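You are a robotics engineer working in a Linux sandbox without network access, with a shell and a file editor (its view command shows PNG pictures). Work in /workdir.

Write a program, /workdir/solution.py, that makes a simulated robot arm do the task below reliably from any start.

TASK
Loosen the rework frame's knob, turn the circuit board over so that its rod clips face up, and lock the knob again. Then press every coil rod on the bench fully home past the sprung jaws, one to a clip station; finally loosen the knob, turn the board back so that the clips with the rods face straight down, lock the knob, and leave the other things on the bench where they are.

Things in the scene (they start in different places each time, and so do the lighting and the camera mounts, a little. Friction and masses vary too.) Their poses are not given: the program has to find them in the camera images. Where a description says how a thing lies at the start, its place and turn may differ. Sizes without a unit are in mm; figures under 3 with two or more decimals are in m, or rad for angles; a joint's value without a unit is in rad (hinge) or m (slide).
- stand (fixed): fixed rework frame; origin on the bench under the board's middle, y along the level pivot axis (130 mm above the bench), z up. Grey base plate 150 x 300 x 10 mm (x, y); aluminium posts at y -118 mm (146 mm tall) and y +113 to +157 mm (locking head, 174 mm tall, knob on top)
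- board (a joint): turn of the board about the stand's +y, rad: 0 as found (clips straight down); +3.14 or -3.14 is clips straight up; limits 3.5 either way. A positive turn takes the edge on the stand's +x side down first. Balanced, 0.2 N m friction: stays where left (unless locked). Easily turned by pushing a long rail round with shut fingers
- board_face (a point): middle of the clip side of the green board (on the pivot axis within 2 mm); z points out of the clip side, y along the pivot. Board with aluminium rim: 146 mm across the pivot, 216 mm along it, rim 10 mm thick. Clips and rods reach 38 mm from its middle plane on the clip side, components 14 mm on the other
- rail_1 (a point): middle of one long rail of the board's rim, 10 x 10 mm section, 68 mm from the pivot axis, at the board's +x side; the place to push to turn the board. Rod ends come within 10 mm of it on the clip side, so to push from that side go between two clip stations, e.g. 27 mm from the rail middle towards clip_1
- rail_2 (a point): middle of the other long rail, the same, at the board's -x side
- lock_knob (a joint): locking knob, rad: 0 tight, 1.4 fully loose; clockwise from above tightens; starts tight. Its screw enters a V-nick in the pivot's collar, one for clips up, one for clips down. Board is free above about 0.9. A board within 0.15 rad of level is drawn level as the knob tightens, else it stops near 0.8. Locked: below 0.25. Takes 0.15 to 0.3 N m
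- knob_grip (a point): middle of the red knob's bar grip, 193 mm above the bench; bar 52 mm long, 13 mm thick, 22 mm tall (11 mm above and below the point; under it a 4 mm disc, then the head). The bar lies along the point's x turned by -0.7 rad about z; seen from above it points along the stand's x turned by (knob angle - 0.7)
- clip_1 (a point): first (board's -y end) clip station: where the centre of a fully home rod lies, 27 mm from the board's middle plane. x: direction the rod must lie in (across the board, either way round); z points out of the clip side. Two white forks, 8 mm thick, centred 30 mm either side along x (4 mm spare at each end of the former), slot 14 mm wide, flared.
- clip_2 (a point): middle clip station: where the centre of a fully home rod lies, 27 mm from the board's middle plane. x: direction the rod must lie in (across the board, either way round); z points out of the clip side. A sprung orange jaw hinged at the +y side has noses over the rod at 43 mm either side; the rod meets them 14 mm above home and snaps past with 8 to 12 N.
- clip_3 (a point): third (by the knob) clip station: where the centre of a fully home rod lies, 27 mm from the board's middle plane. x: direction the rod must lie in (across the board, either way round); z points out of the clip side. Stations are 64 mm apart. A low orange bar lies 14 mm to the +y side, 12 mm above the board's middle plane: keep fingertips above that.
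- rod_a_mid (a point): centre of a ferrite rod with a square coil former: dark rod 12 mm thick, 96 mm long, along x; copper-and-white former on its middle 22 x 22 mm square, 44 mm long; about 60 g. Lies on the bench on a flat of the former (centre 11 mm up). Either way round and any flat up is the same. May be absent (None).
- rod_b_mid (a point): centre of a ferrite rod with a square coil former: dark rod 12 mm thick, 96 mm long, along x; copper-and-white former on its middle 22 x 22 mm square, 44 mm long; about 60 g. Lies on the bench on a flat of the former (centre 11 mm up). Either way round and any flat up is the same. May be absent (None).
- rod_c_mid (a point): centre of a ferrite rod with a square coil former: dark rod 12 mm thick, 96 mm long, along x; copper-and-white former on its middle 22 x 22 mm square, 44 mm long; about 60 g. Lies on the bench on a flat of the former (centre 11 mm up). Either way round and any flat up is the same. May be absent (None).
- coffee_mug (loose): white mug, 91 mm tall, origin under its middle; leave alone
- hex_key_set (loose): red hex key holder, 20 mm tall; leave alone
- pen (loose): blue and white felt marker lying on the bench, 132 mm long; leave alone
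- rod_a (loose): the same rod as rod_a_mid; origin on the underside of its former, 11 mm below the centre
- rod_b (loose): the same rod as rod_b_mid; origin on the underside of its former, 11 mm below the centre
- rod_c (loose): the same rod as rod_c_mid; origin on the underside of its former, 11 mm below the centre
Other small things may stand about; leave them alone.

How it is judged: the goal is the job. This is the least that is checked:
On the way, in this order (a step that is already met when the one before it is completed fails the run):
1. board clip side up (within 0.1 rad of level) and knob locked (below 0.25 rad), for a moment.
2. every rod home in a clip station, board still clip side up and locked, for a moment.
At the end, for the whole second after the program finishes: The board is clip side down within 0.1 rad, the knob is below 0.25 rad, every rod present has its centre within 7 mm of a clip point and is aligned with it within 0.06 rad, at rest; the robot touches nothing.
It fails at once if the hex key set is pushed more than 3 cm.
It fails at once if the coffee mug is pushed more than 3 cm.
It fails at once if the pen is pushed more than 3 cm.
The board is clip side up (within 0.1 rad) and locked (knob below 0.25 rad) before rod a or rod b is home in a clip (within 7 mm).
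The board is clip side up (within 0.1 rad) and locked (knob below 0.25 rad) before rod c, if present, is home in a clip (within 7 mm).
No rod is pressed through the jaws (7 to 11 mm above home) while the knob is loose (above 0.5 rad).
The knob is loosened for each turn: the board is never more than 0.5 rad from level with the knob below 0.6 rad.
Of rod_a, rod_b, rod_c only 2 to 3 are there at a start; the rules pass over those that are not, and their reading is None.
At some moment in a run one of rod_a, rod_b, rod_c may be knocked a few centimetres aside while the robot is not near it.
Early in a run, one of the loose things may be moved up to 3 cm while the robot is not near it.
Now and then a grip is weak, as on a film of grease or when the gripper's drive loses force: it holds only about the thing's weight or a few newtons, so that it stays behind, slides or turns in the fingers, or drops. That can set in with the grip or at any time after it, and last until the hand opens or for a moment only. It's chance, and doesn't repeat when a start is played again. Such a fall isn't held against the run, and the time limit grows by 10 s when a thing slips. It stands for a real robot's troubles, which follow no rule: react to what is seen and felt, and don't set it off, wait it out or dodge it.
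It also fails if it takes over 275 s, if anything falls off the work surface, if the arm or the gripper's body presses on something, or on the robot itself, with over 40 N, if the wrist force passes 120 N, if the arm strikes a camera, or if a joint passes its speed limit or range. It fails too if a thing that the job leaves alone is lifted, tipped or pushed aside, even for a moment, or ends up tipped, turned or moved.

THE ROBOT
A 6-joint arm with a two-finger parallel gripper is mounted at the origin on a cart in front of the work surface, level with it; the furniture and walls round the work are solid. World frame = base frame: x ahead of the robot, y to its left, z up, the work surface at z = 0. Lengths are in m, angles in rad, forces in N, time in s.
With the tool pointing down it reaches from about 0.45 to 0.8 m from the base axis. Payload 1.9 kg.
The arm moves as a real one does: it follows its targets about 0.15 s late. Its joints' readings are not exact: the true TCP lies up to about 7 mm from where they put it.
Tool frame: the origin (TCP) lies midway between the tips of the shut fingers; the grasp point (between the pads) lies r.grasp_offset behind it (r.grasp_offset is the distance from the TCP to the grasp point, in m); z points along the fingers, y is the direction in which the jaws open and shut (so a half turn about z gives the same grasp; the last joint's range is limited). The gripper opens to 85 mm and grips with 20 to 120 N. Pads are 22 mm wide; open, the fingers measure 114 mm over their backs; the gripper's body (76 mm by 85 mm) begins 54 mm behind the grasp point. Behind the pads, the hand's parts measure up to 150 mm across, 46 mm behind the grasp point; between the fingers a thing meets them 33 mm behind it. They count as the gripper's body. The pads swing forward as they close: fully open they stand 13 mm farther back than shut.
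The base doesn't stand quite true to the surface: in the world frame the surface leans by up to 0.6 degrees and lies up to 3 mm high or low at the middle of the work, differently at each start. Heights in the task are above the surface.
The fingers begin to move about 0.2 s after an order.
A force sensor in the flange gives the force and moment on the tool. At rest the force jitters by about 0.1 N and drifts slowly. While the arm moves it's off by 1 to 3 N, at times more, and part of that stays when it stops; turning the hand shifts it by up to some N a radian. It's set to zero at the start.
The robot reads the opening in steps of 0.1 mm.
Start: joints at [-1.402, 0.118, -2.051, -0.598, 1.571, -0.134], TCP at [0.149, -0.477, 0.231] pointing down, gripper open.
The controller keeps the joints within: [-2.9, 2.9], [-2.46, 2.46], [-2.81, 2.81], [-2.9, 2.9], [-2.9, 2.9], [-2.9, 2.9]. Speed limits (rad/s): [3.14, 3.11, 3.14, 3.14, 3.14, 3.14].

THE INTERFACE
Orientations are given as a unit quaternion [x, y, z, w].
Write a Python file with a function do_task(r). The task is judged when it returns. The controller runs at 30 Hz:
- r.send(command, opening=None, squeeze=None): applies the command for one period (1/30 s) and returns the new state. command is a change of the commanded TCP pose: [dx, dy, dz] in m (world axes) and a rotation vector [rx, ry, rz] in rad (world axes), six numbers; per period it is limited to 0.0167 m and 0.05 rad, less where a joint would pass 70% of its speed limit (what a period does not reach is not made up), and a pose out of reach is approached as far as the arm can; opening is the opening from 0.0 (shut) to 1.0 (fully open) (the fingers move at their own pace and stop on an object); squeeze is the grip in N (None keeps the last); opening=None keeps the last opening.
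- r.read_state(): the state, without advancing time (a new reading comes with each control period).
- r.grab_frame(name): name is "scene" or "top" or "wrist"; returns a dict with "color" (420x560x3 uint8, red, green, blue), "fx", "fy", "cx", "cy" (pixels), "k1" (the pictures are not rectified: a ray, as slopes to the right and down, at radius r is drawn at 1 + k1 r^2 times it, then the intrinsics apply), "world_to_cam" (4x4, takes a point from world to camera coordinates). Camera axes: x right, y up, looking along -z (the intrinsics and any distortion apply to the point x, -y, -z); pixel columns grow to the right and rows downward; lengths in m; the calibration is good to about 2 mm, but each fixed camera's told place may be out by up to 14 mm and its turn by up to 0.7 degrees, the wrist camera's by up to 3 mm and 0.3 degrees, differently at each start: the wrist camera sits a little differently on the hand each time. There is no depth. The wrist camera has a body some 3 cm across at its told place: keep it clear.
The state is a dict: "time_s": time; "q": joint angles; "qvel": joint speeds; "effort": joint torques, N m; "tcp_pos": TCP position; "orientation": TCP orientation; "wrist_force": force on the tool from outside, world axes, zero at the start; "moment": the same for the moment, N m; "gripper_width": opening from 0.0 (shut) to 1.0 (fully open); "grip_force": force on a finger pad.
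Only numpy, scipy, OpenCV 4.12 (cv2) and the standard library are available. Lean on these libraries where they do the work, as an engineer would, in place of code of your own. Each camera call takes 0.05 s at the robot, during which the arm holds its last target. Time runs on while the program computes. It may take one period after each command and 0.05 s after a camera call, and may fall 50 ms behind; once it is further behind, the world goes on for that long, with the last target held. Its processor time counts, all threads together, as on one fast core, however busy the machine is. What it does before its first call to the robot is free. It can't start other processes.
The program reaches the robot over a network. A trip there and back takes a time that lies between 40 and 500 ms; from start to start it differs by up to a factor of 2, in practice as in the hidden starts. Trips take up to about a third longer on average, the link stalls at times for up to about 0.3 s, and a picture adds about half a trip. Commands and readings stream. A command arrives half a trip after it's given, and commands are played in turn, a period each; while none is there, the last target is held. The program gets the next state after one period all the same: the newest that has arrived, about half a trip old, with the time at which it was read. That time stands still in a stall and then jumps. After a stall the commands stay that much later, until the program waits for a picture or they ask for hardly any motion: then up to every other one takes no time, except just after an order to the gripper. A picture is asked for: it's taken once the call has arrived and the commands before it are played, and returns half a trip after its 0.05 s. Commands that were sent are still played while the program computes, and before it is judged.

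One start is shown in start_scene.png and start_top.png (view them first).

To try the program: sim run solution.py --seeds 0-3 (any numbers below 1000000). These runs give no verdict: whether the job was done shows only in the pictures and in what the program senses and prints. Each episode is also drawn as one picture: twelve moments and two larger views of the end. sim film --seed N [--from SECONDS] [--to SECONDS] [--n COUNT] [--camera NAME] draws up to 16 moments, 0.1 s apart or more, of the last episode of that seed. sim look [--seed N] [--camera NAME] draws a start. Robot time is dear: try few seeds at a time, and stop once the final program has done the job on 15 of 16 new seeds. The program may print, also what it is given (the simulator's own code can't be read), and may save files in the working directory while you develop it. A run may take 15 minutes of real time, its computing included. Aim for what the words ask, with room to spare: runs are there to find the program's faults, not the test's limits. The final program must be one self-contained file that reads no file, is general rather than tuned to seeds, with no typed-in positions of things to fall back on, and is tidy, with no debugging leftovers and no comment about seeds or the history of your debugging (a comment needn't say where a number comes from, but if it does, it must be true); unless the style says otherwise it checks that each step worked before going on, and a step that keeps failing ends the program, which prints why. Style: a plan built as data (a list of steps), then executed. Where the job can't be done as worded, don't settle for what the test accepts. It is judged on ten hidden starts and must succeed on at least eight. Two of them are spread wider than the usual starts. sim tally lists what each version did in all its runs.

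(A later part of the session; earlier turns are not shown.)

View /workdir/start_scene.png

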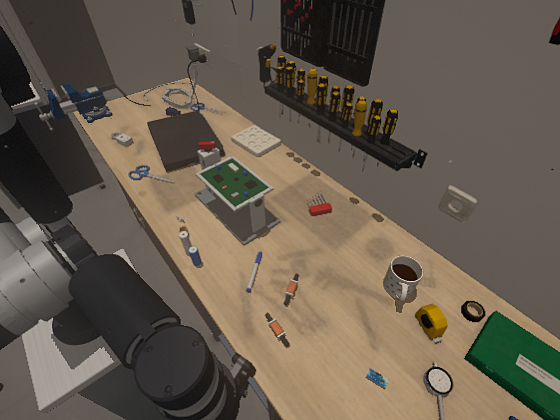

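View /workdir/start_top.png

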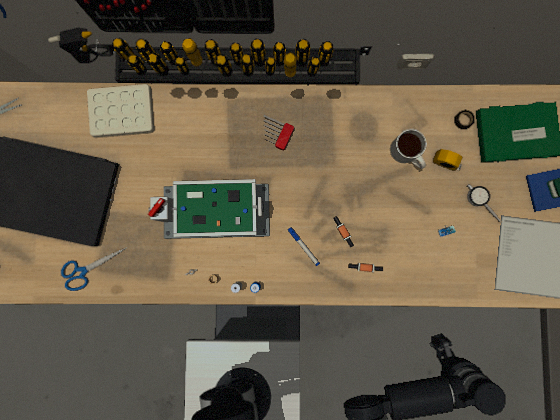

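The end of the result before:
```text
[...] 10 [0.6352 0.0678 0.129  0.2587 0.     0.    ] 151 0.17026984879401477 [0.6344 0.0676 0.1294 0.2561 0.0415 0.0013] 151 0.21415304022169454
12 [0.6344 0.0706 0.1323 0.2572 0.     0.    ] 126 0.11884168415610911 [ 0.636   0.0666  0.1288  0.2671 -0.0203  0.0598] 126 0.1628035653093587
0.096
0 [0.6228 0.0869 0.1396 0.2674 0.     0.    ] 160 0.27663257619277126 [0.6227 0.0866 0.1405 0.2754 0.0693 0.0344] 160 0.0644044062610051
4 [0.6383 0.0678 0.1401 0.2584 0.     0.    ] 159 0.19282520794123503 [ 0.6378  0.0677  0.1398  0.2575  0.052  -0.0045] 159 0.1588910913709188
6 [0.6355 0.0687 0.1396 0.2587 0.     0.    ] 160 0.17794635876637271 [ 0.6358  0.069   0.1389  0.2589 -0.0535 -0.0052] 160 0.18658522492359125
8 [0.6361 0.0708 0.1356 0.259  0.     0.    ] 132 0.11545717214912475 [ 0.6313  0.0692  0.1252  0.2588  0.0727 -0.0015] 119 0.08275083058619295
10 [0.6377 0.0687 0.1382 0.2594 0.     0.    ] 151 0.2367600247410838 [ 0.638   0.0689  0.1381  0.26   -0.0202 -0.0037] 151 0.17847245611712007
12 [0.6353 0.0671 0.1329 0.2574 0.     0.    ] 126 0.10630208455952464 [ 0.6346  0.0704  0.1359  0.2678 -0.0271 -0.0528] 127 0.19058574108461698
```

```bash
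cd /workdir; python3 -c "
import cv2,numpy as np,pickle
fr,log=pickle.load(open('d/p1.pkl','rb'))
z=lambda a,k:cv2.resize(a,None,fx=k,fy=k,interpolation=cv2.INTER_NEAREST)
a=z(fr[3][1]['color'][95:195,160:300,::-1],6)
b=z(fr[6][1]['color'][170:270,140:240,::-1],6)
t=[cv2.imread(f'pics/look_{i}.png') for i in (1,5)]
c=np.hstack([z(i[110:230,260:440],4) for i in t])
cv2.imwrite('m.png',np.vstack([np.hstack([a,b]),c]))
print(fr[3][1]['color'][[142,135,110,160,120],[274,273,271,280,240]])
print(t[0][[201,200,203,215],[303,290,315,300],::-1],t[1][[195,195,215],[390,378,390],::-1])
"; for s in 7 8 9 10 11 12 13 14 15 16 17 18; do sim look --seed $s --camera top >/dev/null; done; python3 -c "
import cv2,numpy as np
ims=[cv2.imread(f'pics/look_{i}.png')[50:320,80:480] for i in range(9,21)]
cv2.imwrite('m2.png',np.vstack([np.hstack(ims[i:i+4]) for i in (0,4,8)]))"
```

View /workdir/m.png

View /workdir/m2.png

```text
[[189 113  81]
 [193 114  82]
 [ 73  60  52]
 [ 75  62  54]
 [169 139 112]]
[[175  94  47]
 [169 136  91]
 [130 111  78]
 [173 138  99]] [[165 120  65]
 [ 39  39  38]
 [162 162 111]]
```

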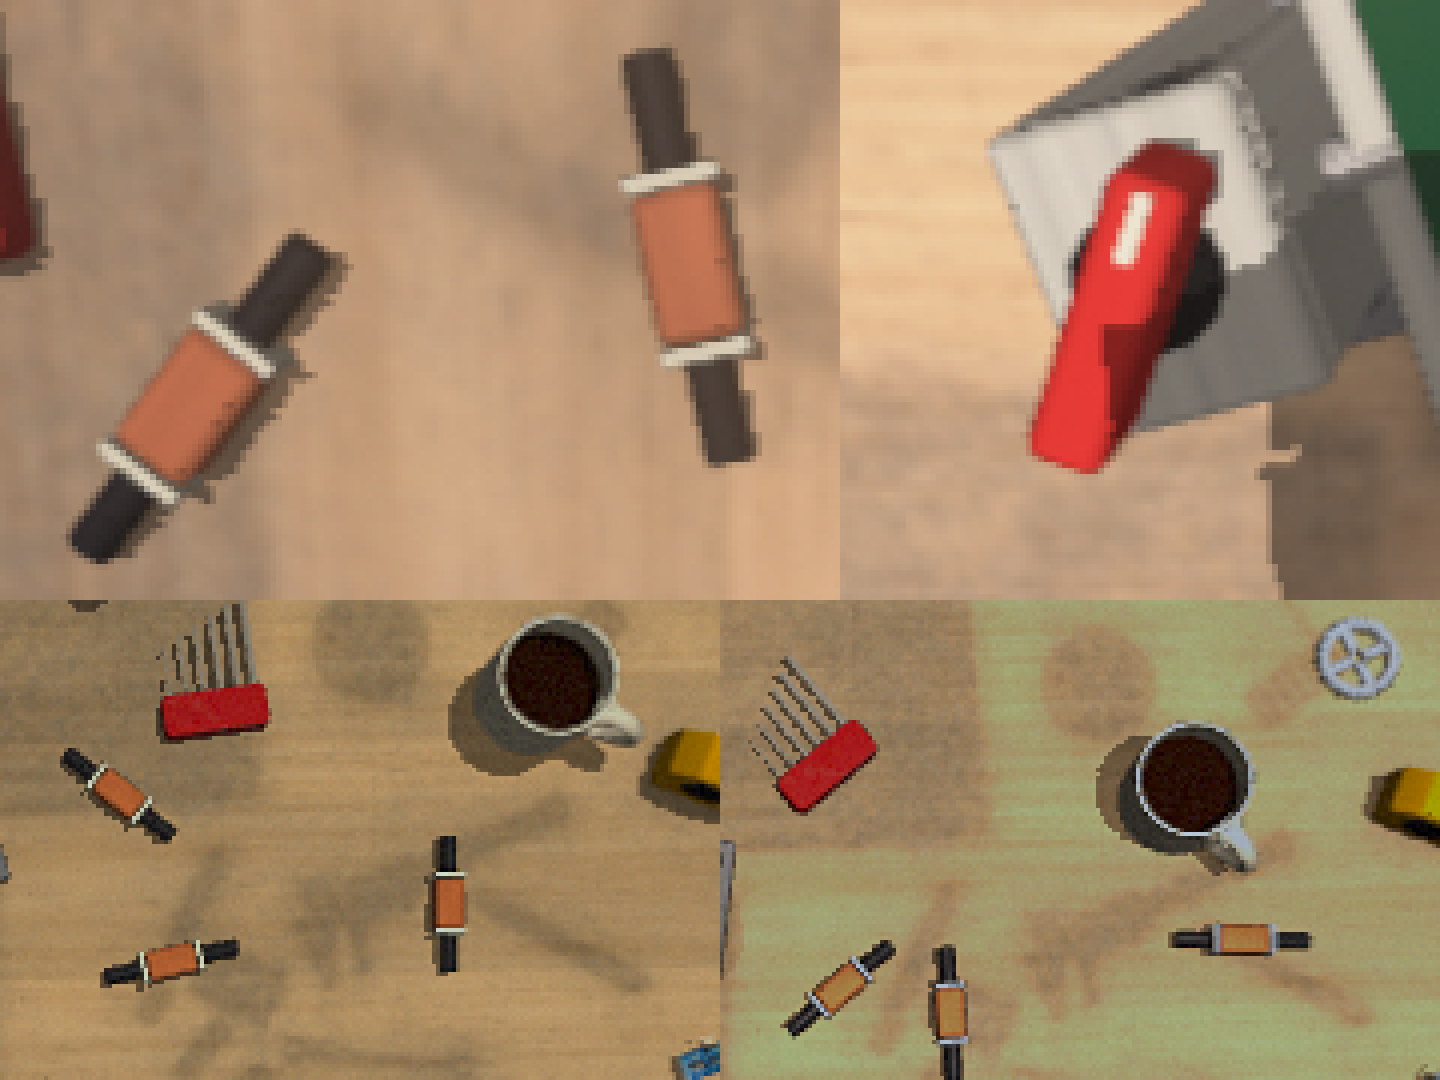

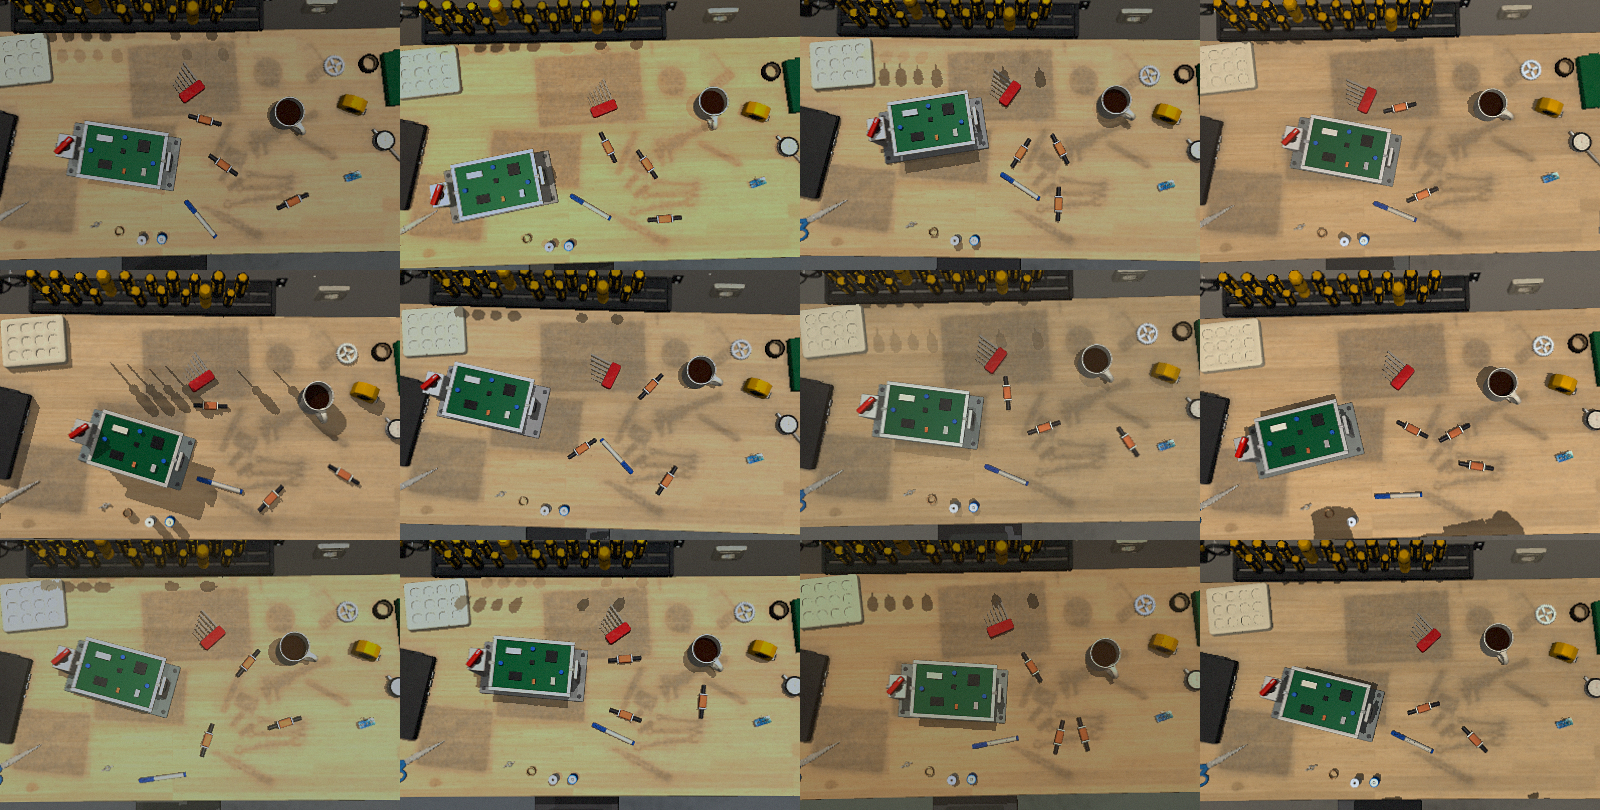

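```bash
cd /workdir; cat > solution.py <<'E'
"""Turn the rework frame's board over, press the coil rods into its clips and turn it back.

The job is a list of steps (make_plan); each step has an action and a check, and is
repeated until the check passes. The top camera finds things roughly; the wrist camera
measures each thing again from close by, just before the hand works on it.

A pose is (x, y, z, yaw, pitch, roll) in the world frame, in m and rad. For the hand, zero
angles mean fingers straight down and the wrist camera on the +x side.
"""
from collections import namedtuple
from itertools import product

import cv2
import numpy as np
from scipy.ndimage import map_coordinates
from scipy.optimize import least_squares
from scipy.spatial.transform import Rotation

# The frame and its board. Positions are from the middle of the board.
PIVOT_HEIGHT = 0.130
GREEN_HALF = (0.063, 0.098)
RIM_REACH, RIM_HALF = 0.073, 0.005
PUSH_Y = -0.027
STATION_Y = (-0.064, 0.0, 0.064)
HOME_HEIGHT = 0.027
KNOB_CENTRE = np.array([0.0, 0.135, 0.063])
KNOB_HALF = np.array([0.026, 0.0065, 0.011])
KNOB_SKEW = -0.7
TIGHT, LOOSE = 0.03, 1.32
CLIPS_DOWN, CLIPS_UP = "clips down", "clips up"

# A rod.
ROD_HALF, ROD_RADIUS = 0.048, 0.006
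FORMER_HALF, COPPER_HALF = 0.011, 0.019

# The robot and its room.
RATE = 30
FULL_OPENING = 0.085
PAD_HALF = 0.011
CAMERA_IN_HAND = np.array([0.078, 0.007, 0.142])
CAMERA_MAX_X = 0.785  # keeps the wrist camera off the tool rack on the wall
WRIST_RANGE = 2.75
TRAVEL_Z = 0.24
FINGERS_DOWN = Rotation.from_euler("x", np.pi)


class StepFailed(Exception):
    """A step did not do what it should; the message says why."""


# ---------------------------------------------------------------- geometry

def rotation(pose):
    return Rotation.from_euler("ZYX", pose[3:])


def make_pose(position, yaw=0.0, pitch=0.0, roll=0.0):
    return np.r_[position, yaw, pitch, roll].astype(float)


def to_world(pose, points):
    return rotation(pose).apply(points) + pose[:3]


def to_local(pose, points):
    return rotation(pose).inv().apply(points - pose[:3])


def shifted(pose, offset):
    return pose + np.r_[offset, 0, 0, 0]


def wrap(angle, period=2 * np.pi):
    return (angle + period / 2) % period - period / 2


# ---------------------------------------------------------------- pictures

class Picture:
    """A camera frame with its projection; `shift` corrects the camera's place (camera axes)."""

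    def __init__(self, frame, shift=(0, 0, 0)):
        cam_to_world = np.linalg.inv(frame["world_to_cam"])
        self.axes = cam_to_world[:3, :3]
        self.eye = cam_to_world[:3, 3] + self.axes @ shift
        self.focal = np.array([frame["fx"], frame["fy"]])
        self.centre = np.array([frame["cx"], frame["cy"]])
        self.k1 = frame["k1"]
        self.rgb = frame["color"].astype(np.float32)

    def project(self, points):
        cam = (points - self.eye) @ self.axes
        slopes = cam[..., :2] * [-1, 1] / cam[..., 2:]
        slopes = slopes * (1 + self.k1 * (slopes ** 2).sum(-1, keepdims=True))
        return slopes * self.focal + self.centre

    def plan_view(self, centre, half_size, step):
        """The picture laid on the level plane through `centre`: colours and their world points."""
        xs, ys = (np.arange(-half, half, step) for half in half_size)
        points = np.stack(np.meshgrid(xs, ys, [0.0], indexing="ij"), -1)[:, :, 0] + centre
        pixels = self.project(points).astype(np.float32)
        return cv2.remap(self.rgb, pixels, None, cv2.INTER_LINEAR), points


def is_green(rgb):
    red, green, blue = np.moveaxis(rgb, -1, 0)
    return (green > 1.4 * red + 4) & (green > 1.1 * blue)


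def is_red(rgb):
    red, green, blue = np.moveaxis(rgb, -1, 0)
    return (red > 1.9 * green + 10) & (red > 1.9 * blue) & (green < 1.5 * blue + 8)


def blobs(mask, points, min_pixels):
    """World xy points of each connected patch of a plan view's mask."""
    count, labels, stats, _ = cv2.connectedComponentsWithStats(mask.astype(np.uint8))
    return [points[labels == i][:, :2] for i in range(1, count)
            if stats[i, cv2.CC_STAT_AREA] >= min_pixels]


def bounding_bar(xy):
    """Centre, length, width and direction of the smallest rectangle round some points."""
    centre, size, degrees = cv2.minAreaRect((xy * 1000).astype(np.float32))
    direction = np.radians(degrees) + (np.pi / 2 if size[1] > size[0] else 0)
    return np.array(centre) / 1000, max(size) / 1000, min(size) / 1000, direction


# ---------------------------------------------------------------- outline fitting

# Points on a thing's visible edges, in its own frame: the edge's direction, the way out of
# the thing, and a mix of red, green and blue that falls on the way out.
Edge = namedtuple("Edge", "points along outward mix")
Fit = namedtuple("Fit", "pose support")

GREEN_MIX, RED_MIX = (-1, 1, 0), (1, -1, 0)
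DARK_MIX, COPPER_MIX = (-0.3, -0.7, 0), (0.3, -0.5, -0.6)


def board_outline(eye):
    """Where the green meets the rim; from outside, the rim's top hides the joint."""
    for axis, side in product((0, 1), (-1, 1)):
        outward, along = side * np.eye(3)[axis], np.eye(3)[1 - axis]
        height = RIM_HALF if eye @ outward > GREEN_HALF[axis] else 0.0015
        span = np.linspace(-1, 1, 36)[:, None] * (GREEN_HALF[1 - axis] - 0.005)
        yield Edge(outward * GREEN_HALF[axis] + span * along + [0, 0, height],
                   along, outward, GREEN_MIX)


def knob_outline(eye):
    """The edges of the bar that lie between a face in view and a hidden one."""
    for (a, b), sa, sb in product(((0, 1), (0, 2), (1, 2)), (-1, 1), (-1, 1)):
        if (sa * eye[a] > KNOB_HALF[a]) != (sb * eye[b] > KNOB_HALF[b]):
            along = np.eye(3)[3 - a - b]
            outward = sa * np.eye(3)[a] + sb * np.eye(3)[b]
            half = along @ KNOB_HALF - 0.002
            span = np.linspace(-half, half, int(half / 0.0012))[:, None]
            yield Edge(outward * KNOB_HALF + span * along, along, outward, RED_MIX)


def rod_outline(eye):
    """Sides and tips of the two dark ends, and the two ends of the copper."""
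    x, y, _ = np.eye(3)
    facing = np.r_[0, eye[1:]] / np.linalg.norm(eye[1:])
    across = np.cross(facing, x)
    for end in (-1, 1):
        for side in (-1, 1):
            span = np.linspace(0.034, 0.046, 6)[:, None]
            yield Edge(end * span * x + side * ROD_RADIUS * across, x, side * across, DARK_MIX)
        arc = np.linspace(-0.6, 0.6, 7)[:, None]
        rim = -facing if end * eye[0] > ROD_HALF else facing
        yield Edge(end * ROD_HALF * x + ROD_RADIUS * (np.cos(arc) * rim + np.sin(arc) * across),
                   across, end * x, DARK_MIX)
        span = np.linspace(-0.007, 0.007, 7)[:, None]
        yield Edge([end * COPPER_HALF, 0, 0.0105] + span * y, y, end * x, COPPER_MIX)


def find_edges(picture, pose, edges, reach):
    """For each model point, the sharpest fall of its colour mix within `reach` pixels."""
    points, along, outward, mix = (
        np.vstack([np.broadcast_to(edge[i], edge.points.shape) for edge in edges]) for i in range(4))
    pixels, tangent, out = (picture.project(to_world(pose, points + 1e-4 * d))
                            for d in (0, along, outward))
    normal = (tangent - pixels)[:, ::-1] * [1, -1]
    normal *= (np.sign((normal * (out - pixels)).sum(1)) / np.linalg.norm(normal, axis=1))[:, None]
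    steps = np.arange(-reach - 1, reach + 1.1, 0.5)
    samples = pixels[:, None] + normal[:, None] * steps[:, None]
    profile = sum(mix[:, [c]] * map_coordinates(picture.rgb[..., c], samples.T[::-1], order=1,
                                                cval=np.nan).T for c in range(3))
    fall = np.nan_to_num(profile[:, :-4] - profile[:, 4:])
    peak = fall.max(1, keepdims=True)
    near_peak = abs(np.arange(fall.shape[1]) - fall.argmax(1)[:, None]) < 5
    weight = np.clip(fall - peak / 2, 0, None) * near_peak
    offset = weight @ steps[2:-2] / (weight.sum(1) + 1e-9)
    return points, pixels + normal * offset[:, None], normal, peak[:, 0] > 9


def fit_outline(picture, pose, outline, slack, reaches):
    """Move a model onto the picture's edges. `slack` is how far each pose value may be off
    (0 holds it); the support is the share of the model's points that lie on an edge."""
    start, slack = np.array(pose, float), np.array(slack, float)
    change = np.zeros(6)
    for reach in reaches:
        pose = start + change * slack
        edges = list(outline(to_local(pose, picture.eye)))
        points, found, normal, seen = find_edges(picture, pose, edges, reach)

        def misses(change):
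            pixels = picture.project(to_world(start + change * slack, points))
            return ((pixels - found) * normal).sum(1)

        change = least_squares(lambda c: np.r_[misses(c)[seen], 0.3 * c], change, loss="cauchy",
                               f_scale=max(0.4, reach / 6), max_nfev=12, xtol=1e-3).x
    return Fit(start + change * slack, np.mean(seen & (abs(misses(change)) < 1.0)))


# ---------------------------------------------------------------- finding things

BENCH_CENTRE, BENCH_HALF = np.array([0.55, -0.1, 0.0]), (0.32, 0.62)


def find_stand(top):
    """Rough pose of the level board: a green patch of its size with the red knob at one end."""
    rgb, points = top.plan_view(BENCH_CENTRE + [0, 0, PIVOT_HEIGHT], BENCH_HALF, 0.002)
    knob_height = PIVOT_HEIGHT + KNOB_CENTRE[2]
    for patch in blobs(is_green(rgb), points, 2500):
        centre, length, width, direction = bounding_bar(patch)
        if abs(length - 2 * GREEN_HALF[1]) > 0.025 or abs(width - 2 * GREEN_HALF[0]) > 0.02:
            continue
        ends = [make_pose([*centre, PIVOT_HEIGHT], wrap(direction + turn))
                for turn in (-np.pi / 2, np.pi / 2)]
        reds = [is_red(top.plan_view([*to_world(pose, KNOB_CENTRE)[:2], knob_height],
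                                     (0.03, 0.03), 0.002)[0]).sum() for pose in ends]
        if max(reds) > 40:
            return ends[np.argmax(reds)]
    raise StepFailed("the top camera does not show the board and its knob")


def find_mug(top):
    """Middle of the mug, from the dark disc of coffee in it; None if there is none."""
    rgb, points = top.plan_view(BENCH_CENTRE + [0, 0, 0.075], BENCH_HALF, 0.002)
    red, green, _ = np.moveaxis(rgb, -1, 0)
    coffee = (green < 0.4 * np.median(green)) & (red > 1.15 * green)
    coffee = cv2.morphologyEx(coffee.astype(np.uint8), cv2.MORPH_OPEN, np.ones((5, 5), np.uint8))
    for patch in blobs(coffee, points, 500):
        centre, length, width, _ = bounding_bar(patch)
        if 0.055 < width and length < 0.095:
            return centre
    return None


def find_rods(picture, centre, half_size, step=0.002):
    """Rough poses of rods near the height of `centre`, best first: a copper middle with a
    dark grey stub in line on either side."""
    rgb, points = picture.plan_view(centre, half_size, step)
    logs = np.log(cv2.GaussianBlur(rgb, (0, 0), 0.0015 / step) + 8)
    redness = logs[..., 0] - logs[..., 1]
    cells = np.argwhere((redness > 0.22) & (redness < 0.9) & (logs[..., 1] > logs[..., 2] + 0.1))
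    turns = np.linspace(0, np.pi, 36, endpoint=False)
    best, best_turn = np.full(len(cells), -np.inf), np.zeros(len(cells))
    margin = int(0.05 / step) + 1
    padded = np.pad(logs, ((margin, margin), (margin, margin), (0, 0)), mode="edge")
    if not len(cells):
        return []
    for turn in turns:
        def at(along, across=0.0):
            offset = Rotation.from_euler("z", turn).apply([along, across, 0])[:2] / step
            return padded[tuple((cells + margin + np.round(offset).astype(int)).T)]

        copper = np.array([at(a, b) for a, b in ((-0.012, 0), (0.012, 0), (0, -0.005), (0, 0.005))])
        stubs = np.array([at(a) for a in (-0.042, -0.033, 0.033, 0.042)])
        darker = (copper[..., 0].min(0) - stubs.max((0, 2))) / 0.6
        redder = ((copper[..., 0] - copper[..., 1]).min(0)
                  - (stubs[..., 0] - stubs[..., 1]).mean(0)) / 0.2
        grey = (0.65 - abs(stubs[..., 0] - stubs[..., 1]).max(0)) / 0.3
        score = np.minimum(np.minimum(darker, redder), grey).clip(None, 1) + 0.2 * darker
        best_turn = np.where(score > best, turn, best_turn)
        best = np.maximum(best, score)
    rods = []
    for i in np.argsort(-best)[:np.sum(best > 0.75)]:
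        position = points[tuple(cells[i])]
        if all(np.linalg.norm(position - rod[:3]) > 0.02 for rod in rods):
            rods.append(make_pose(position, best_turn[i]))
    return rods


def board_tilt(picture, stand):
    """Tilt of the board's upper face from level, by the overlap of its green with the model's."""
    green = is_green(picture.rgb[::2, ::2])
    corners = np.array([[-1, -1, 0], [1, -1, 0], [1, 1, 0], [-1, 1, 0]]) * [*GREEN_HALF, 0]
    tilts = np.arange(-1.56, 1.57, 0.04)
    faces = []
    for tilt in tilts:
        pixels = picture.project(to_world(stand + [0, 0, 0, 0, tilt, 0], corners)) / 2
        face = cv2.fillConvexPoly(np.zeros(green.shape, np.uint8), np.round(pixels).astype(np.int32), 1)
        faces.append(face > 0)
    green &= np.any(faces, 0)
    return tilts[np.argmax([3 * (face & green).sum() - face.sum() for face in faces])]


def upper_side(picture, board):
    """Which side of the board faces up: only the clip side has much orange on it."""
    grid = np.stack(np.meshgrid(np.linspace(-0.055, 0.055, 56), np.linspace(-0.09, 0.09, 90),
                                [0.01]), -1).reshape(-1, 3)
    pixels = picture.project(to_world(board, grid)).astype(np.float32)
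    red, green, blue = cv2.remap(picture.rgb, pixels[None], None, cv2.INTER_LINEAR)[0].T
    orange = np.mean((red > 1.2 * green) & (red > 1.6 * blue))
    return CLIPS_UP if orange > 0.025 else CLIPS_DOWN


# ---------------------------------------------------------------- the arm

class Arm:
    """Smooth, optionally guarded moves of the hand, and pictures taken at rest."""

    def __init__(self, robot):
        self.robot = robot
        self.state = robot.read_state()
        self.pose = self.measured(0.0)
        self.camera_shift = np.zeros(3)
        self.opening = FULL_OPENING

    def measured(self, yaw_near):
        turn = Rotation.from_quat(self.state["orientation"]) * FINGERS_DOWN.inv()
        yaw, pitch, roll = turn.as_euler("ZYX")
        return make_pose(self.state["tcp_pos"], yaw_near + wrap(yaw - yaw_near), pitch, roll)

    @property
    def force(self):
        return np.array(self.state["wrist_force"])

    @property
    def width(self):
        return self.state["gripper_width"] * FULL_OPENING

    def step(self, pose):
        turn = (rotation(pose) * rotation(self.pose).inv()).as_rotvec()
        self.state = self.robot.send(np.r_[pose[:3] - self.pose[:3], turn])
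        self.pose = np.array(pose)

    def hold(self, seconds):
        for _ in range(round(seconds * RATE)):
            self.step(self.pose)

    def settle(self):
        """Wait until fresh readings show the arm at rest."""
        earliest, calm = self.state["time_s"] + 0.3, 0
        for _ in range(2 * RATE):
            self.step(self.pose)
            calm = calm + 1 if abs(np.array(self.state["qvel"])).max() < 0.015 else 0
            if calm >= 2 and self.state["time_s"] > earliest:
                break

    def follow(self, poses, stop=None):
        """Play one pose a period. If `stop` turns true, go back to where that was read."""
        for pose in poses:
            self.step(pose)
            if stop and stop():
                contact = self.measured(self.pose[3])
                for back in np.linspace(self.pose, contact, 5)[1:]:
                    self.step(back)
                return False
        return True

    def move(self, goal, speed=0.35, spin=1.35, stop=None):
        """A straight move with soft ends; false if it was stopped."""
        change = goal - self.pose
        distance, angle = np.linalg.norm(change[:3]), np.linalg.norm(change[3:])
        cruise = max(distance / speed, angle / spin, 1 / RATE)
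        ramp = max(distance / cruise / 0.8, angle / cruise / 4.0, 0.1)
        rates = np.convolve(np.ones(int(np.ceil(cruise * RATE))), np.ones(int(np.ceil(ramp * RATE))))
        return self.follow(self.pose + np.outer(np.cumsum(rates) / rates.sum(), change), stop)

    def pushed(self, limit):
        """A stop condition: the force has changed by `limit` from what it is now."""
        rest = self.force
        return lambda: np.linalg.norm(self.force - rest) > limit

    def travel(self, goal, height=TRAVEL_Z):
        """Go to `goal` by way of a height that clears everything on the bench."""
        if self.pose[2] < height - 0.005:
            self.move(shifted(self.pose, [0, 0, height - self.pose[2]]))
        self.move(shifted(goal, [0, 0, max(0.0, height - goal[2])]))
        if goal[2] < height:
            self.move(goal)

    def order_fingers(self, width, squeeze=None):
        self.opening = width
        self.state = self.robot.send(np.zeros(6), opening=width / FULL_OPENING, squeeze=squeeze)

    def wait_for_fingers(self):
        """Wait until the fingers are where they were sent, or have stopped on something."""
        earliest, history = self.state["time_s"] + 0.6, []
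        for _ in range(3 * RATE):
            self.step(self.pose)
            now = self.state["time_s"]
            history.append((now, self.width))
            before = [width for time, width in history if time < now - 0.15]
            stopped = now > earliest and before and abs(before[-1] - self.width) < 0.0003
            if stopped or abs(self.width - self.opening) < 0.001:
                break

    def set_fingers(self, width, squeeze=None):
        self.order_fingers(width, squeeze)
        self.wait_for_fingers()

    def look(self):
        """A wrist picture from a free hand at rest."""
        self.settle()
        frame = self.robot.grab_frame("wrist")
        self.step(self.pose)
        self.pose = self.measured(self.pose[3])
        return Picture(frame, self.camera_shift)

    def overview(self):
        return Picture(self.robot.grab_frame("top"))


def wrist_angle(pose):
    """About where the last joint stands for a hand pose."""
    return np.arctan2(pose[1], pose[0]) - 0.067 / np.hypot(pose[0], pose[1]) - pose[3]


def off_the_rack(pose):
    """The same hand pose, leaned back as far as it takes to keep the camera off the rack."""
    pose = pose.copy()
    while to_world(pose, CAMERA_IN_HAND)[0] > CAMERA_MAX_X and pose[4] > -0.5:
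        pose[4] -= 0.002
    return pose


# ---------------------------------------------------------------- turning the board

def push_pose(stand, side, tip, lean):
    """Hand pose for a fingertip at (towards `side`, up) from the pivot, leaning that way."""
    position = to_world(stand, [side * tip[0], PUSH_Y, tip[1]])
    return make_pose(position, stand[3], side * lean)


def tipping_pose(stand, side, turned, lean, gap=0.0):
    """The fingertip's inner edge on top of the sinking rail, `gap` off it."""
    out, up = np.array([np.cos(turned), -np.sin(turned)]), np.array([np.sin(turned), np.cos(turned)])
    edge = 0.065 * out + (RIM_HALF + gap) * up

    def with_lean(lean):
        return push_pose(stand, side, edge + PAD_HALF * np.array([np.cos(lean), -np.sin(lean)]), lean)

    return with_lean(side * off_the_rack(with_lean(lean))[4])


def sweeping_pose(stand, side, turned, gap=0.0):
    """The finger behind the raised rail: its flank pushes the rail up to the top, and its tip
    takes it down from there."""
    out, face = np.array([-np.cos(turned), np.sin(turned)]), -np.array([np.sin(turned), np.cos(turned)])
    overlap = np.interp(turned, [0.9, np.pi / 2, np.pi], [0.014, 0.010, 0.004])
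    along = out if turned > np.pi / 2 else np.array([0.0, 1.0])
    back = face if turned > np.pi / 2 else np.array([-1.0, 0.0])
    edge = RIM_REACH * out + RIM_HALF * face - overlap * along + gap * back

    def with_lean(lean):
        return push_pose(stand, side, edge - PAD_HALF * np.array([np.cos(lean), -np.sin(lean)]), lean)

    return with_lean(side * off_the_rack(with_lean(0.0))[4])


def eased(start, end, rate):
    """Angles from `start` to `end`, one a period, with soft ends."""
    rates = np.convolve(np.ones(max(1, int(abs(end - start) / rate * RATE))), np.ones(10))
    return start + (end - start) * np.cumsum(rates) / rates.sum()


# ---------------------------------------------------------------- choosing a grasp

GRASP_OPENING = 0.040
TIP_BELOW_ROD = 0.0065


def hand_points():
    """Points on the outside of the half-open hand, its camera and the wrist."""
    sections = [(0.0, 0.011, 0.028), (0.02, 0.011, 0.034), (0.038, 0.019, 0.042),
                (0.052, 0.020, 0.052), (0.075, 0.038, 0.063), (0.096, 0.038, 0.069),
                (0.12, 0.038, 0.055), (0.15, 0.042, 0.042), (0.19, 0.045, 0.045)]
    points = []
    for z, half_x, half_y in sections:
        link = min(half_x, 0.020)
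        points += [(sx * link, sy * half_y, z) for sx, sy in product((-1, 0, 1), (-1, 1))]
        points += [(sx * half_x, sy * min(half_y, 0.030), z) for sx, sy in product((-1, 1), (-1, 0, 1))]
    return np.vstack([points, CAMERA_IN_HAND + 0.018 * np.array(list(product((-1, 1), repeat=3)))])


STAND_BOXES = np.array([  # centre and half size: board with clips, post, locking head with knob
    [[0, 0, 0.016], [0.073, 0.108, 0.022]],
    [[0, -0.118, -0.057], [0.025, 0.010, 0.073]],
    [[0, 0.135, -0.028], [0.028, 0.026, 0.102]]])


def clearance(points, stand, mug):
    """Least distance from some world points to the stand, the mug and the rack."""
    beyond = abs(to_local(stand, points)[:, None] - STAND_BOXES[:, 0]) - STAND_BOXES[:, 1]
    gaps = [beyond.max(2).min(), CAMERA_MAX_X + 0.03 - points[:, 0].max()]
    if mug is not None:
        radial = np.linalg.norm(points[:, :2] - mug, axis=1)
        gaps.append(np.maximum(radial - 0.075, points[:, 2] - 0.091).min())
    return min(gaps)


def choose_grasp(rod, stand, mug, yaw_now):
    """Hand pose for gripping a rod's former, leaning only if something is in the way."""
    shape, options = hand_points(), []
    for flip, pitch, roll in product(range(-2, 3), (0, -0.25, 0.25, -0.45, 0.45),
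                                     (0, -0.15, 0.15, -0.3, 0.3)):
        pose = make_pose(rod[:3], wrap(rod[3], np.pi) + flip * np.pi, pitch, roll)
        if abs(wrist_angle(pose)) > WRIST_RANGE:
            continue
        depth = TIP_BELOW_ROD - 0.008 * abs(pitch) - 0.016 * abs(roll)
        pose[:3] = to_world(pose, [0, 0, -depth])
        way_in = np.vstack([to_world(pose, shape + [0, 0, back]) for back in (0, 0.02, 0.04, 0.06)])
        cost = (abs(pitch) + abs(roll) + 0.01 * (abs(pose[3] - yaw_now) + abs(pose[3] - stand[3]))
                + 50 * max(0.0, 0.015 - clearance(way_in, stand, mug)))
        options.append((cost, pose))
    return min(options, key=lambda option: option[0])[1]


# ---------------------------------------------------------------- the job

class Job:
    """The actions and checks of the plan, and what they have learnt about the scene."""

    def __init__(self, robot):
        self.arm = Arm(robot)
        self.stand = None
        self.mug = None
        self.rods = []
        self.stations = []
        self.first_side = 1

    def note(self, text):
        print(f"{self.arm.state['time_s']:6.1f} s  {text}")

    # -- survey

    def survey_pose(self, turn=0.0):
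        return make_pose(self.stand[:3] + [0, 0, 0.125], self.stand[3] + turn)

    def fit_board(self, picture, tilt=0.0, reaches=(14, 6, 3)):
        fit = fit_outline(picture, self.stand + [0, 0, 0, 0, tilt, 0], board_outline,
                          [0.02, 0.02, 0.02, 0.1, 0.1, 0.02], reaches)
        self.note(f"board {fit}")
        return fit

    def survey(self):
        """Find everything, and learn where the wrist camera really sits by looking at the
        board with the hand turned three ways."""
        arm = self.arm
        top = arm.overview()
        self.stand = find_stand(top)
        self.mug = find_mug(top)
        self.rods = find_rods(top, BENCH_CENTRE + [0, 0, FORMER_HALF], BENCH_HALF)
        self.note(f"stand {self.stand} mug {self.mug} rods {self.rods}")
        arm.camera_shift = np.zeros(3)
        views = [self.survey_pose(turn) for turn in (-np.pi / 2, np.pi / 2, 0.0)]
        rows, places = [], []
        for view in views:
            arm.travel(view)
            picture = arm.look()
            fit = self.fit_board(picture, reaches=(30, 12, 5, 3))
            if fit.support < 0.5:
                raise StepFailed("the wrist camera does not show the board")
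            hand_axes = rotation(arm.pose).as_matrix()[:, :2]
            rows.append(np.c_[np.eye(2), -hand_axes[:2]])
            places.append(fit.pose[:2])
            self.stand = make_pose(fit.pose[:3], fit.pose[3])
        solution = np.linalg.lstsq(np.vstack(rows), np.concatenate(places), rcond=None)[0]
        self.stand[:2] = solution[:2]
        arm.camera_shift = picture.axes.T @ hand_axes @ solution[2:]
        self.note(f"calib {solution} {np.vstack(rows) @ solution - np.concatenate(places)}")
        self.first_side = 1 if self.stand[0] > 0.55 else -1
        self.stations = list(range(len(self.rods)))[::-1]

    # -- knob

    def knob_hover(self, angle):
        return make_pose(to_world(self.stand, KNOB_CENTRE + [0, 0, 0.035]),
                         self.stand[3] + KNOB_SKEW + angle)

    def see_knob(self):
        """The knob's pose and angle, from a hand that hovers over it."""
        picture = self.arm.look()
        centre = to_world(self.stand, KNOB_CENTRE)
        rgb, points = picture.plan_view(centre + [0, 0, 0.004], (0.045, 0.045), 0.001)
        patches = blobs(is_red(rgb), points, 300)
        if not patches:
            raise StepFailed("the knob is not in view")
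        middle, _, _, direction = bounding_bar(max(patches, key=len))
        fit = fit_outline(picture, make_pose([*middle, centre[2]], direction), knob_outline,
                          [0.01, 0.01, 0, 0.3, 0, 0], (10, 5, 3))
        angle = wrap(fit.pose[3] - self.stand[3], np.pi) - KNOB_SKEW
        self.note(f"knob {to_local(self.stand, fit.pose[:3])} {angle:.3f} {fit.support:.2f}")
        if fit.support < 0.4:
            raise StepFailed("the knob is not seen clearly")
        return fit.pose[:3], angle

    def turn_knob(self, goal):
        arm = self.arm
        arm.order_fingers(0.045)
        arm.travel(self.knob_hover(LOOSE + TIGHT - goal), TRAVEL_Z - 0.01)
        centre, angle = self.see_knob()
        grip = make_pose(centre + [0, 0, -0.005], self.knob_hover(angle)[3])
        arm.move(shifted(grip, [0, 0, 0.03]))
        if not arm.move(grip, speed=0.06, stop=arm.pushed(15)):
            arm.move(shifted(grip, [0, 0, 0.04]))
            raise StepFailed("the fingers met something on the way to the knob")
        arm.set_fingers(0.0, squeeze=50)
        rest = arm.state["moment"][2]
        arm.move(arm.pose + [0, 0, 0, goal - angle, 0, 0], spin=0.9,
                 stop=lambda: abs(arm.state["moment"][2] - rest) > 0.9)
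        arm.settle()
        arm.set_fingers(0.045)
        arm.move(shifted(arm.pose, [0, 0, 0.04]))
        angle = self.see_knob()[1]
        if abs(angle - goal) > 0.15:
            raise StepFailed(f"the knob stands at {angle:.2f} rad")

    # -- board

    def see_board(self):
        """The board's tilt and its upper side, from above."""
        self.arm.travel(shifted(self.survey_pose(), rotation(self.stand).apply([-0.05, 0, 0])))
        picture = self.arm.look()
        tilt = board_tilt(picture, self.stand)
        board = self.stand + [0, 0, 0, 0, tilt, 0]
        if abs(tilt) < 0.6:
            board = self.fit_board(picture, tilt).pose
        self.note(f"tilt {tilt} {upper_side(picture, board)}")
        return board[4], upper_side(picture, board)

    def tip_board(self, side, start, end, most_lean):
        arm = self.arm

        def pose(turned, gap=0.0):
            return tipping_pose(self.stand, side, turned, min(max(turned, 0.0), most_lean), gap)

        arm.travel(shifted(pose(start, 0.008), [0, 0, 0.005]))
        arm.wait_for_fingers()
        stop = arm.pushed(25)
        done = (arm.move(pose(start), speed=0.04, stop=stop)
                and arm.follow([pose(turned) for turned in eased(start, end, 0.6)], stop))
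        arm.move(make_pose(to_world(arm.pose, [0, 0, 0.05]), *arm.pose[3:]), speed=0.2)
        if not done:
            raise StepFailed("the board does not give way")

    def sweep_board(self, side, start):
        arm = self.arm
        arm.travel(shifted(sweeping_pose(self.stand, side, start, 0.018), [0, 0, 0.03]), 0.22)
        arm.wait_for_fingers()
        stop = arm.pushed(25)
        done = (arm.move(sweeping_pose(self.stand, side, start, 0.018), speed=0.1, stop=stop)
                and arm.move(sweeping_pose(self.stand, side, start), speed=0.05, stop=stop)
                and arm.follow([sweeping_pose(self.stand, side, turned)
                                for turned in eased(start, np.pi, 0.7)], stop))
        arm.settle()
        arm.move(shifted(arm.pose, [0, 0, 0.05]), speed=0.2)
        if not done:
            raise StepFailed("the board does not give way")

    def turn_board(self, wanted):
        side = self.first_side if wanted == CLIPS_UP else -self.first_side
        self.arm.order_fingers(0.0, squeeze=40)
        self.tip_board(side, 0.0, 0.9, 0.0 if wanted == CLIPS_UP else 0.4)
        self.sweep_board(side, 0.9)
        tilt, upper = self.see_board()
        if upper != wanted or abs(tilt) > 0.12:
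            raise StepFailed(f"the board lies {upper}, {tilt:.2f} rad from level")

    # -- rods

    def load(self, station):
        arm = self.arm
        rough = self.rods.pop()
        grasp = choose_grasp(rough, self.stand, self.mug, arm.pose[3])
        arm.order_fingers(0.06)
        arm.travel(shifted(grasp, [0, 0, 0.09]))
        picture = arm.look()
        near = find_rods(picture, rough[:3], (0.11, 0.11))
        self.note(f"near {near}")
        rough = min(near, key=lambda rod: np.linalg.norm(rod[:3] - rough[:3]))
        fit = fit_outline(picture, rough, rod_outline, [0.01, 0.01, 0.01, 0.2, 0, 0], (8, 4, 3))
        self.note(f"rod {fit}")
        grasp = choose_grasp(fit.pose, self.stand, self.mug, arm.pose[3])
        arm.order_fingers(GRASP_OPENING)
        arm.move(make_pose(to_world(grasp, [0, 0, 0.035]), *grasp[3:]))
        fit = fit_outline(arm.look(), fit.pose, rod_outline, [0.005, 0.005, 0.005, 0.1, 0, 0], (6, 3, 3))
        self.note(f"rod {fit}")
        grasp = choose_grasp(fit.pose, self.stand, self.mug, arm.pose[3])
        self.note(f"grasp {grasp} {arm.move(grasp, speed=0.05, stop=arm.pushed(10))}")
        arm.set_fingers(0.0, squeeze=60)
        self.note(f"width {arm.width}")
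        arm.move(shifted(arm.pose, [0, 0, 0.05]))
        arm.look()
        held = np.array([0, 0, TIP_BELOW_ROD])
        clip = np.array([0, STATION_Y[station], HOME_HEIGHT])
        arm.travel(make_pose(to_world(self.stand, clip - held + [0, 0, 0.045]), self.stand[3]), 0.2)
        picture = arm.look()
        board = self.fit_board(picture).pose
        fit = fit_outline(picture, make_pose(to_world(arm.pose, held), *arm.pose[3:]), rod_outline,
                          [0.005, 0.001, 0.005, 0.02, 0.1, 0], (6, 3, 3))
        self.note(f"held {to_local(arm.pose, fit.pose[:3])} {fit.pose[3:] - arm.pose[3:]} {fit.support}")
        home = make_pose(to_world(board, clip - held), board[3])
        arm.move(shifted(home, [0, 0, 0.025]))
        arm.look()
        rest = arm.force
        stop = lambda: arm.force[2] - rest[2] > 22
        arm.move(shifted(home, [0, 0, 0.004]), speed=0.015, stop=stop)
        arm.move(shifted(home, [0, 0, -0.006]), speed=0.006, stop=stop)
        arm.settle()
        self.note(f"pressed {arm.measured(0)[:3] - home[:3]} {arm.force - rest}")
        arm.set_fingers(0.031)
        arm.move(shifted(home, [0, 0, 0.04]), speed=0.15)
        arm.set_fingers(0.06)
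        fit = fit_outline(arm.look(), make_pose(to_world(board, clip), board[3]), rod_outline,
                          [0.005, 0.005, 0.01, 0.1, 0.05, 0], (8, 4, 3))
        self.note(f"seated {to_local(board, fit.pose[:3])} {fit.pose[3:] - board[3:]} {fit.support}")

    def load_all(self):
        for station in self.stations:
            self.load(station)
        self.see_board()


def do_task(r):
    job = Job(r)
    job.survey()
    job.turn_knob(LOOSE)
    job.turn_board(CLIPS_UP)
    job.turn_knob(TIGHT)
    job.load_all()
    job.turn_knob(LOOSE)
    job.turn_board(CLIPS_DOWN)
    job.turn_knob(TIGHT)
E
cat > wrap.py <<'E'


# ---- development recorder
import pickle as _pk, traceback as _tb, os as _os, time as _tm
np.set_printoptions(precision=4, suppress=True, linewidth=170)
_do = do_task
class _Rec:
    def __init__(s, r): s.r=r; s.grasp_offset=r.grasp_offset; s.log=[]; s.fr=[]
    def read_state(s): return s.r.read_state()
    def send(s, c, opening=None, squeeze=None):
        st=s.r.send(c, opening=opening, squeeze=squeeze); s.log.append((np.array(c),opening,st)); return st
    def grab_frame(s, n):
        f=s.r.grab_frame(n); s.fr.append((n,f,s.r.read_state())); return f
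def do_task(r):
    rec=_Rec(r)
    try: _do(rec)
    except Exception: print(_tb.format_exc())
    key='%.4f'%np.linalg.inv(rec.fr[0][1]['world_to_cam'])[0,3]+'_%.1f'%rec.fr[0][1]['cx']
    print('KEY',key)
    _pk.dump((rec.fr,rec.log),open('/workdir/d/%s.pkl'%key,'wb'))
E
cat > t2.py <<'E'
from solution import *
import pickle,time
np.set_printoptions(precision=4, suppress=True, linewidth=170)
fr,log=pickle.load(open('d/p1.pkl','rb'))
f=fr[0][1]
for i in list(range(1,7))+list(range(9,21)):
    g=dict(f);g['color']=cv2.imread(f'pics/look_{i}.png')[...,::-1]
    top=Picture(g);t=time.time()
    st=find_stand(top);m=find_mug(top);rods=find_rods(top, BENCH_CENTRE + [0, 0, FORMER_HALF], BENCH_HALF)
    print(i,st[[0,1,3]],m,len(rods),[r[[0,1,3]] for r in rods],round(time.time()-t,2))
top=Picture(f);st=find_stand(top)
for i in(4,6,8,10,12):
    p=Picture(fr[i][1]);t=time.time();fit=fit_outline(p,st,board_outline,[0.02, 0.02, 0.02, 0.1, 0.1, 0.02],(30,12,5,3));print(fit,time.time()-t,board_tilt(p,make_pose(fit.pose[:3],fit.pose[3])),upper_side(p,fit.pose))
    k=fit_outline(p,make_pose(to_world(fit.pose,KNOB_CENTRE),fit.pose[3]-.7),knob_outline,[0.01, 0.01, 0, 0.3, 0, 0], (10, 5, 3));print('   knob',to_local(fit.pose,k.pose[:3]),k.pose[3]-fit.pose[3],k.support)
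for i in (3,6):
  p=Picture(fr[i][1])
  for r in find_rods(p,np.array([.58,-.17,.011]),(.15,.15)):
    print(r,fit_outline(p,r,rod_outline,[0.01, 0.01, 0.01, 0.2, 0, 0], (8, 4, 3)))
E
python3 t2.py
```

```text
1 [0.6248 0.0888 0.2663] [ 0.707 -0.432] 8 [array([ 0.524 , -0.176 ,  1.7453]), array([ 0.562, -0.368,  0.   ]), array([ 0.644 , -0.14  ,  0.8727]), array([0.26  , 0.474 , 2.7053]), array([0.262 , 0.516 , 2.8798]), array([0.262 , 0.496 , 2.2689]), array([0.37 , 0.458, 0.   ]), array([0.26  , 0.452 , 0.2618])] 0.52
2 [ 0.5545  0.0968 -0.2392] [ 0.6185 -0.3985] 2 [array([ 0.41 , -0.222,  1.309]), array([ 0.594 , -0.13  ,  0.6981])] 0.44
3 [0.6006 0.0609 0.0454] [ 0.656 -0.381] 3 [array([ 0.526 , -0.158 ,  1.3963]), array([ 0.506 , -0.298 ,  2.7053]), array([ 0.408 , -0.196 ,  1.0472])] 0.36
4 [ 0.4591  0.0595 -0.245 ] [ 0.614 -0.352] 4 [array([ 0.574 , -0.096 ,  0.1745]), array([ 0.322 , -0.208 ,  2.1817]), array([ 0.848 , -0.112 ,  2.1817]), array([ 0.868 , -0.104 ,  1.7453])] 0.73
5 [ 0.5632  0.0749 -0.1355] [ 0.639 -0.374] 4 [array([ 0.536 , -0.42  ,  1.5708]), array([ 0.488, -0.214,  0.   ]), array([ 0.506 , -0.138 ,  2.2689]), array([ 0.862 , -0.118 ,  1.5708])] 0.78
6 [ 0.5354 -0.011  -0.1171] [ 0.643 -0.424] 3 [array([ 0.664 , -0.128 ,  0.5236]), array([ 0.43  , -0.266 ,  0.6981]), array([ 0.372 , -0.184 ,  1.3963])] 0.5
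9 [ 0.513   0.0872 -0.1691] [ 0.622 -0.349] 3 [array([ 0.612, -0.126,  1.309]), array([ 0.38  , -0.366 ,  2.0071]), array([ 0.484 , -0.176 ,  1.0472])] 0.43
10 [0.4388 0.1544 0.1799] [ 0.648 -0.414] 5 [array([ 0.534 , -0.134 ,  0.5236]), array([ 0.334 , -0.286 ,  1.5708]), array([ 0.486 , -0.238 ,  0.6109]), array([ 0.862 , -0.11  ,  1.5708]), array([0.816, 0.264, 2.618])] 0.43
11 [0.5947 0.0648 0.1297] [ 0.651 -0.422] 3 [array([ 0.374, -0.27 ,  0.   ]), array([ 0.528 , -0.278 ,  0.5236]), array([ 0.518, -0.168,  2.618])] 0.55
12 [ 0.5278  0.0269 -0.203 ] [ 0.645 -0.358] 2 [array([ 0.646 , -0.114 ,  1.8326]), array([ 0.404 , -0.172 ,  1.9199])] 0.6
13 [ 0.4528  0.0562 -0.3142] [ 0.581 -0.425] 4 [array([ 0.37  , -0.504 ,  1.0472]), array([ 0.306 , -0.304 ,  2.3562]), array([ 0.568 , -0.142 ,  1.4835]), array([ 0.856 , -0.136 ,  2.3562])] 0.65
14 [ 0.5865  0.174  -0.2397] [ 0.651 -0.382] 4 [array([ 0.45  , -0.06  ,  2.0944]), array([ 0.356 , -0.292 ,  2.5307]), array([ 0.62  , -0.252 ,  2.3562]), array([ 0.868 , -0.124 ,  0.7854])] 0.35
15 [ 0.5415  0.0814 -0.1419] [ 0.681 -0.371] 3 [array([ 0.604, -0.132,  0.   ]), array([ 0.504 , -0.234 ,  1.9199]), array([ 0.462 , -0.466 ,  0.6109])] 0.84
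16 [0.4854 0.1422 0.2227] [ 0.617 -0.385] 5 [array([ 0.502 , -0.144 ,  1.1345]), array([ 0.492 , -0.264 ,  2.0071]), array([ 0.396, -0.324,  1.309]), array([ 0.856 , -0.116 ,  1.5708]), array([0.866 , 0.328 , 0.5236])] 0.44
17 [ 0.5662  0.0966 -0.2838] [ 0.634 -0.363] 3 [array([ 0.388 , -0.126 ,  2.7925]), array([ 0.6   , -0.248 ,  2.4435]), array([ 0.432 , -0.342 ,  1.9199])] 1.01
18 [ 0.5868  0.0631 -0.1107] [ 0.627 -0.397] 3 [array([ 0.49  , -0.396 ,  3.0543]), array([ 0.612 , -0.18  ,  1.6581]), array([ 0.456 , -0.18  ,  1.2217])] 1.04
19 [ 0.5225  0.0081 -0.0805] [ 0.617 -0.392] 12 [array([ 0.592 , -0.2   ,  0.6109]), array([ 0.394 , -0.272 ,  2.9671]), array([ 0.402 , -0.34  ,  0.2618]), array([ 0.262 , -0.056 ,  0.6109]), array([ 0.712 , -0.644 ,  0.6981]), array([0.258 , 0.47  , 2.4435]), array([0.378 , 0.486 , 0.3491]), array([0.258 , 0.512 , 2.7053]), array([0.258 , 0.446 , 3.0543]), array([0.252 , 0.492 , 0.0873]), array([ 0.25  , -0.004 ,  2.1817]), array([0.258 , 0.426 , 0.6981])] 1.09
20 [ 0.4946  0.0825 -0.2625] [ 0.658 -0.375] 3 [array([ 0.476 , -0.176 ,  1.9199]), array([ 0.386 , -0.314 ,  0.7854]), array([ 0.868 , -0.13  ,  0.7854])] 0.77
Fit(pose=array([ 0.6388,  0.0686,  0.1339,  0.258 ,  0.0018, -0.0061]), support=np.float64(0.9930555555555556)) 0.14611101150512695 1.3322676295501878e-15 clips down
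   knob [0.0008 0.1341 0.063 ] -0.7130540828654328 0.4
Fit(pose=array([ 0.6353,  0.0683,  0.1333,  0.2583,  0.0027, -0.0019]), support=np.float64(1.0)) 0.11691713333129883 -0.0399999999999987 clips down
   knob [-0.001   0.1357  0.063 ] -0.6849065010376805 0.55
Fit(pose=array([ 0.6356,  0.0685,  0.1333,  0.2595,  0.0142, -0.003 ]), support=np.float64(0.8194444444444444)) 0.20063114166259766 -0.11999999999999877 clips down
   knob [-0.0021  0.1357  0.063 ] -0.5833559659029557 0.43333333333333335
Fit(pose=array([ 0.6362,  0.0683,  0.1337,  0.2593,  0.009 , -0.0041]), support=np.float64(0.9375)) 0.1605548858642578 -0.07999999999999874 clips down
   knob [-0.002  0.136  0.063] -0.669095526939039 0.5333333333333333
Fit(pose=array([ 0.6348,  0.0689,  0.1326,  0.2572, -0.0003, -0.0004]), support=np.float64(0.7916666666666666)) 0.09109163284301758 -0.0399999999999987 clips down
   knob [-0.0014  0.1355  0.063 ] -0.5708625934783561 0.36666666666666664
[ 0.662  -0.162   0.011   0.8727  0.      0.    ] Fit(pose=array([ 0.6593, -0.1634,  0.0089,  0.8753,  0.    ,  0.    ]), support=np.float64(0.7884615384615384))
[ 0.538  -0.198   0.011   1.7453  0.      0.    ] Fit(pose=array([ 0.5383, -0.1973,  0.0129,  1.7764,  0.    ,  0.    ]), support=np.float64(1.0))
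[ 0.654  -0.168   0.011   0.8727  0.      0.    ] Fit(pose=array([ 0.6539, -0.1668,  0.0077,  0.8769,  0.    ,  0.    ]), support=np.float64(0.9038461538461539))
[ 0.532  -0.204   0.011   1.7453  0.      0.    ] Fit(pose=array([ 0.534 , -0.1976,  0.0114,  1.7699,  0.    ,  0.    ]), support=np.float64(0.75))
```

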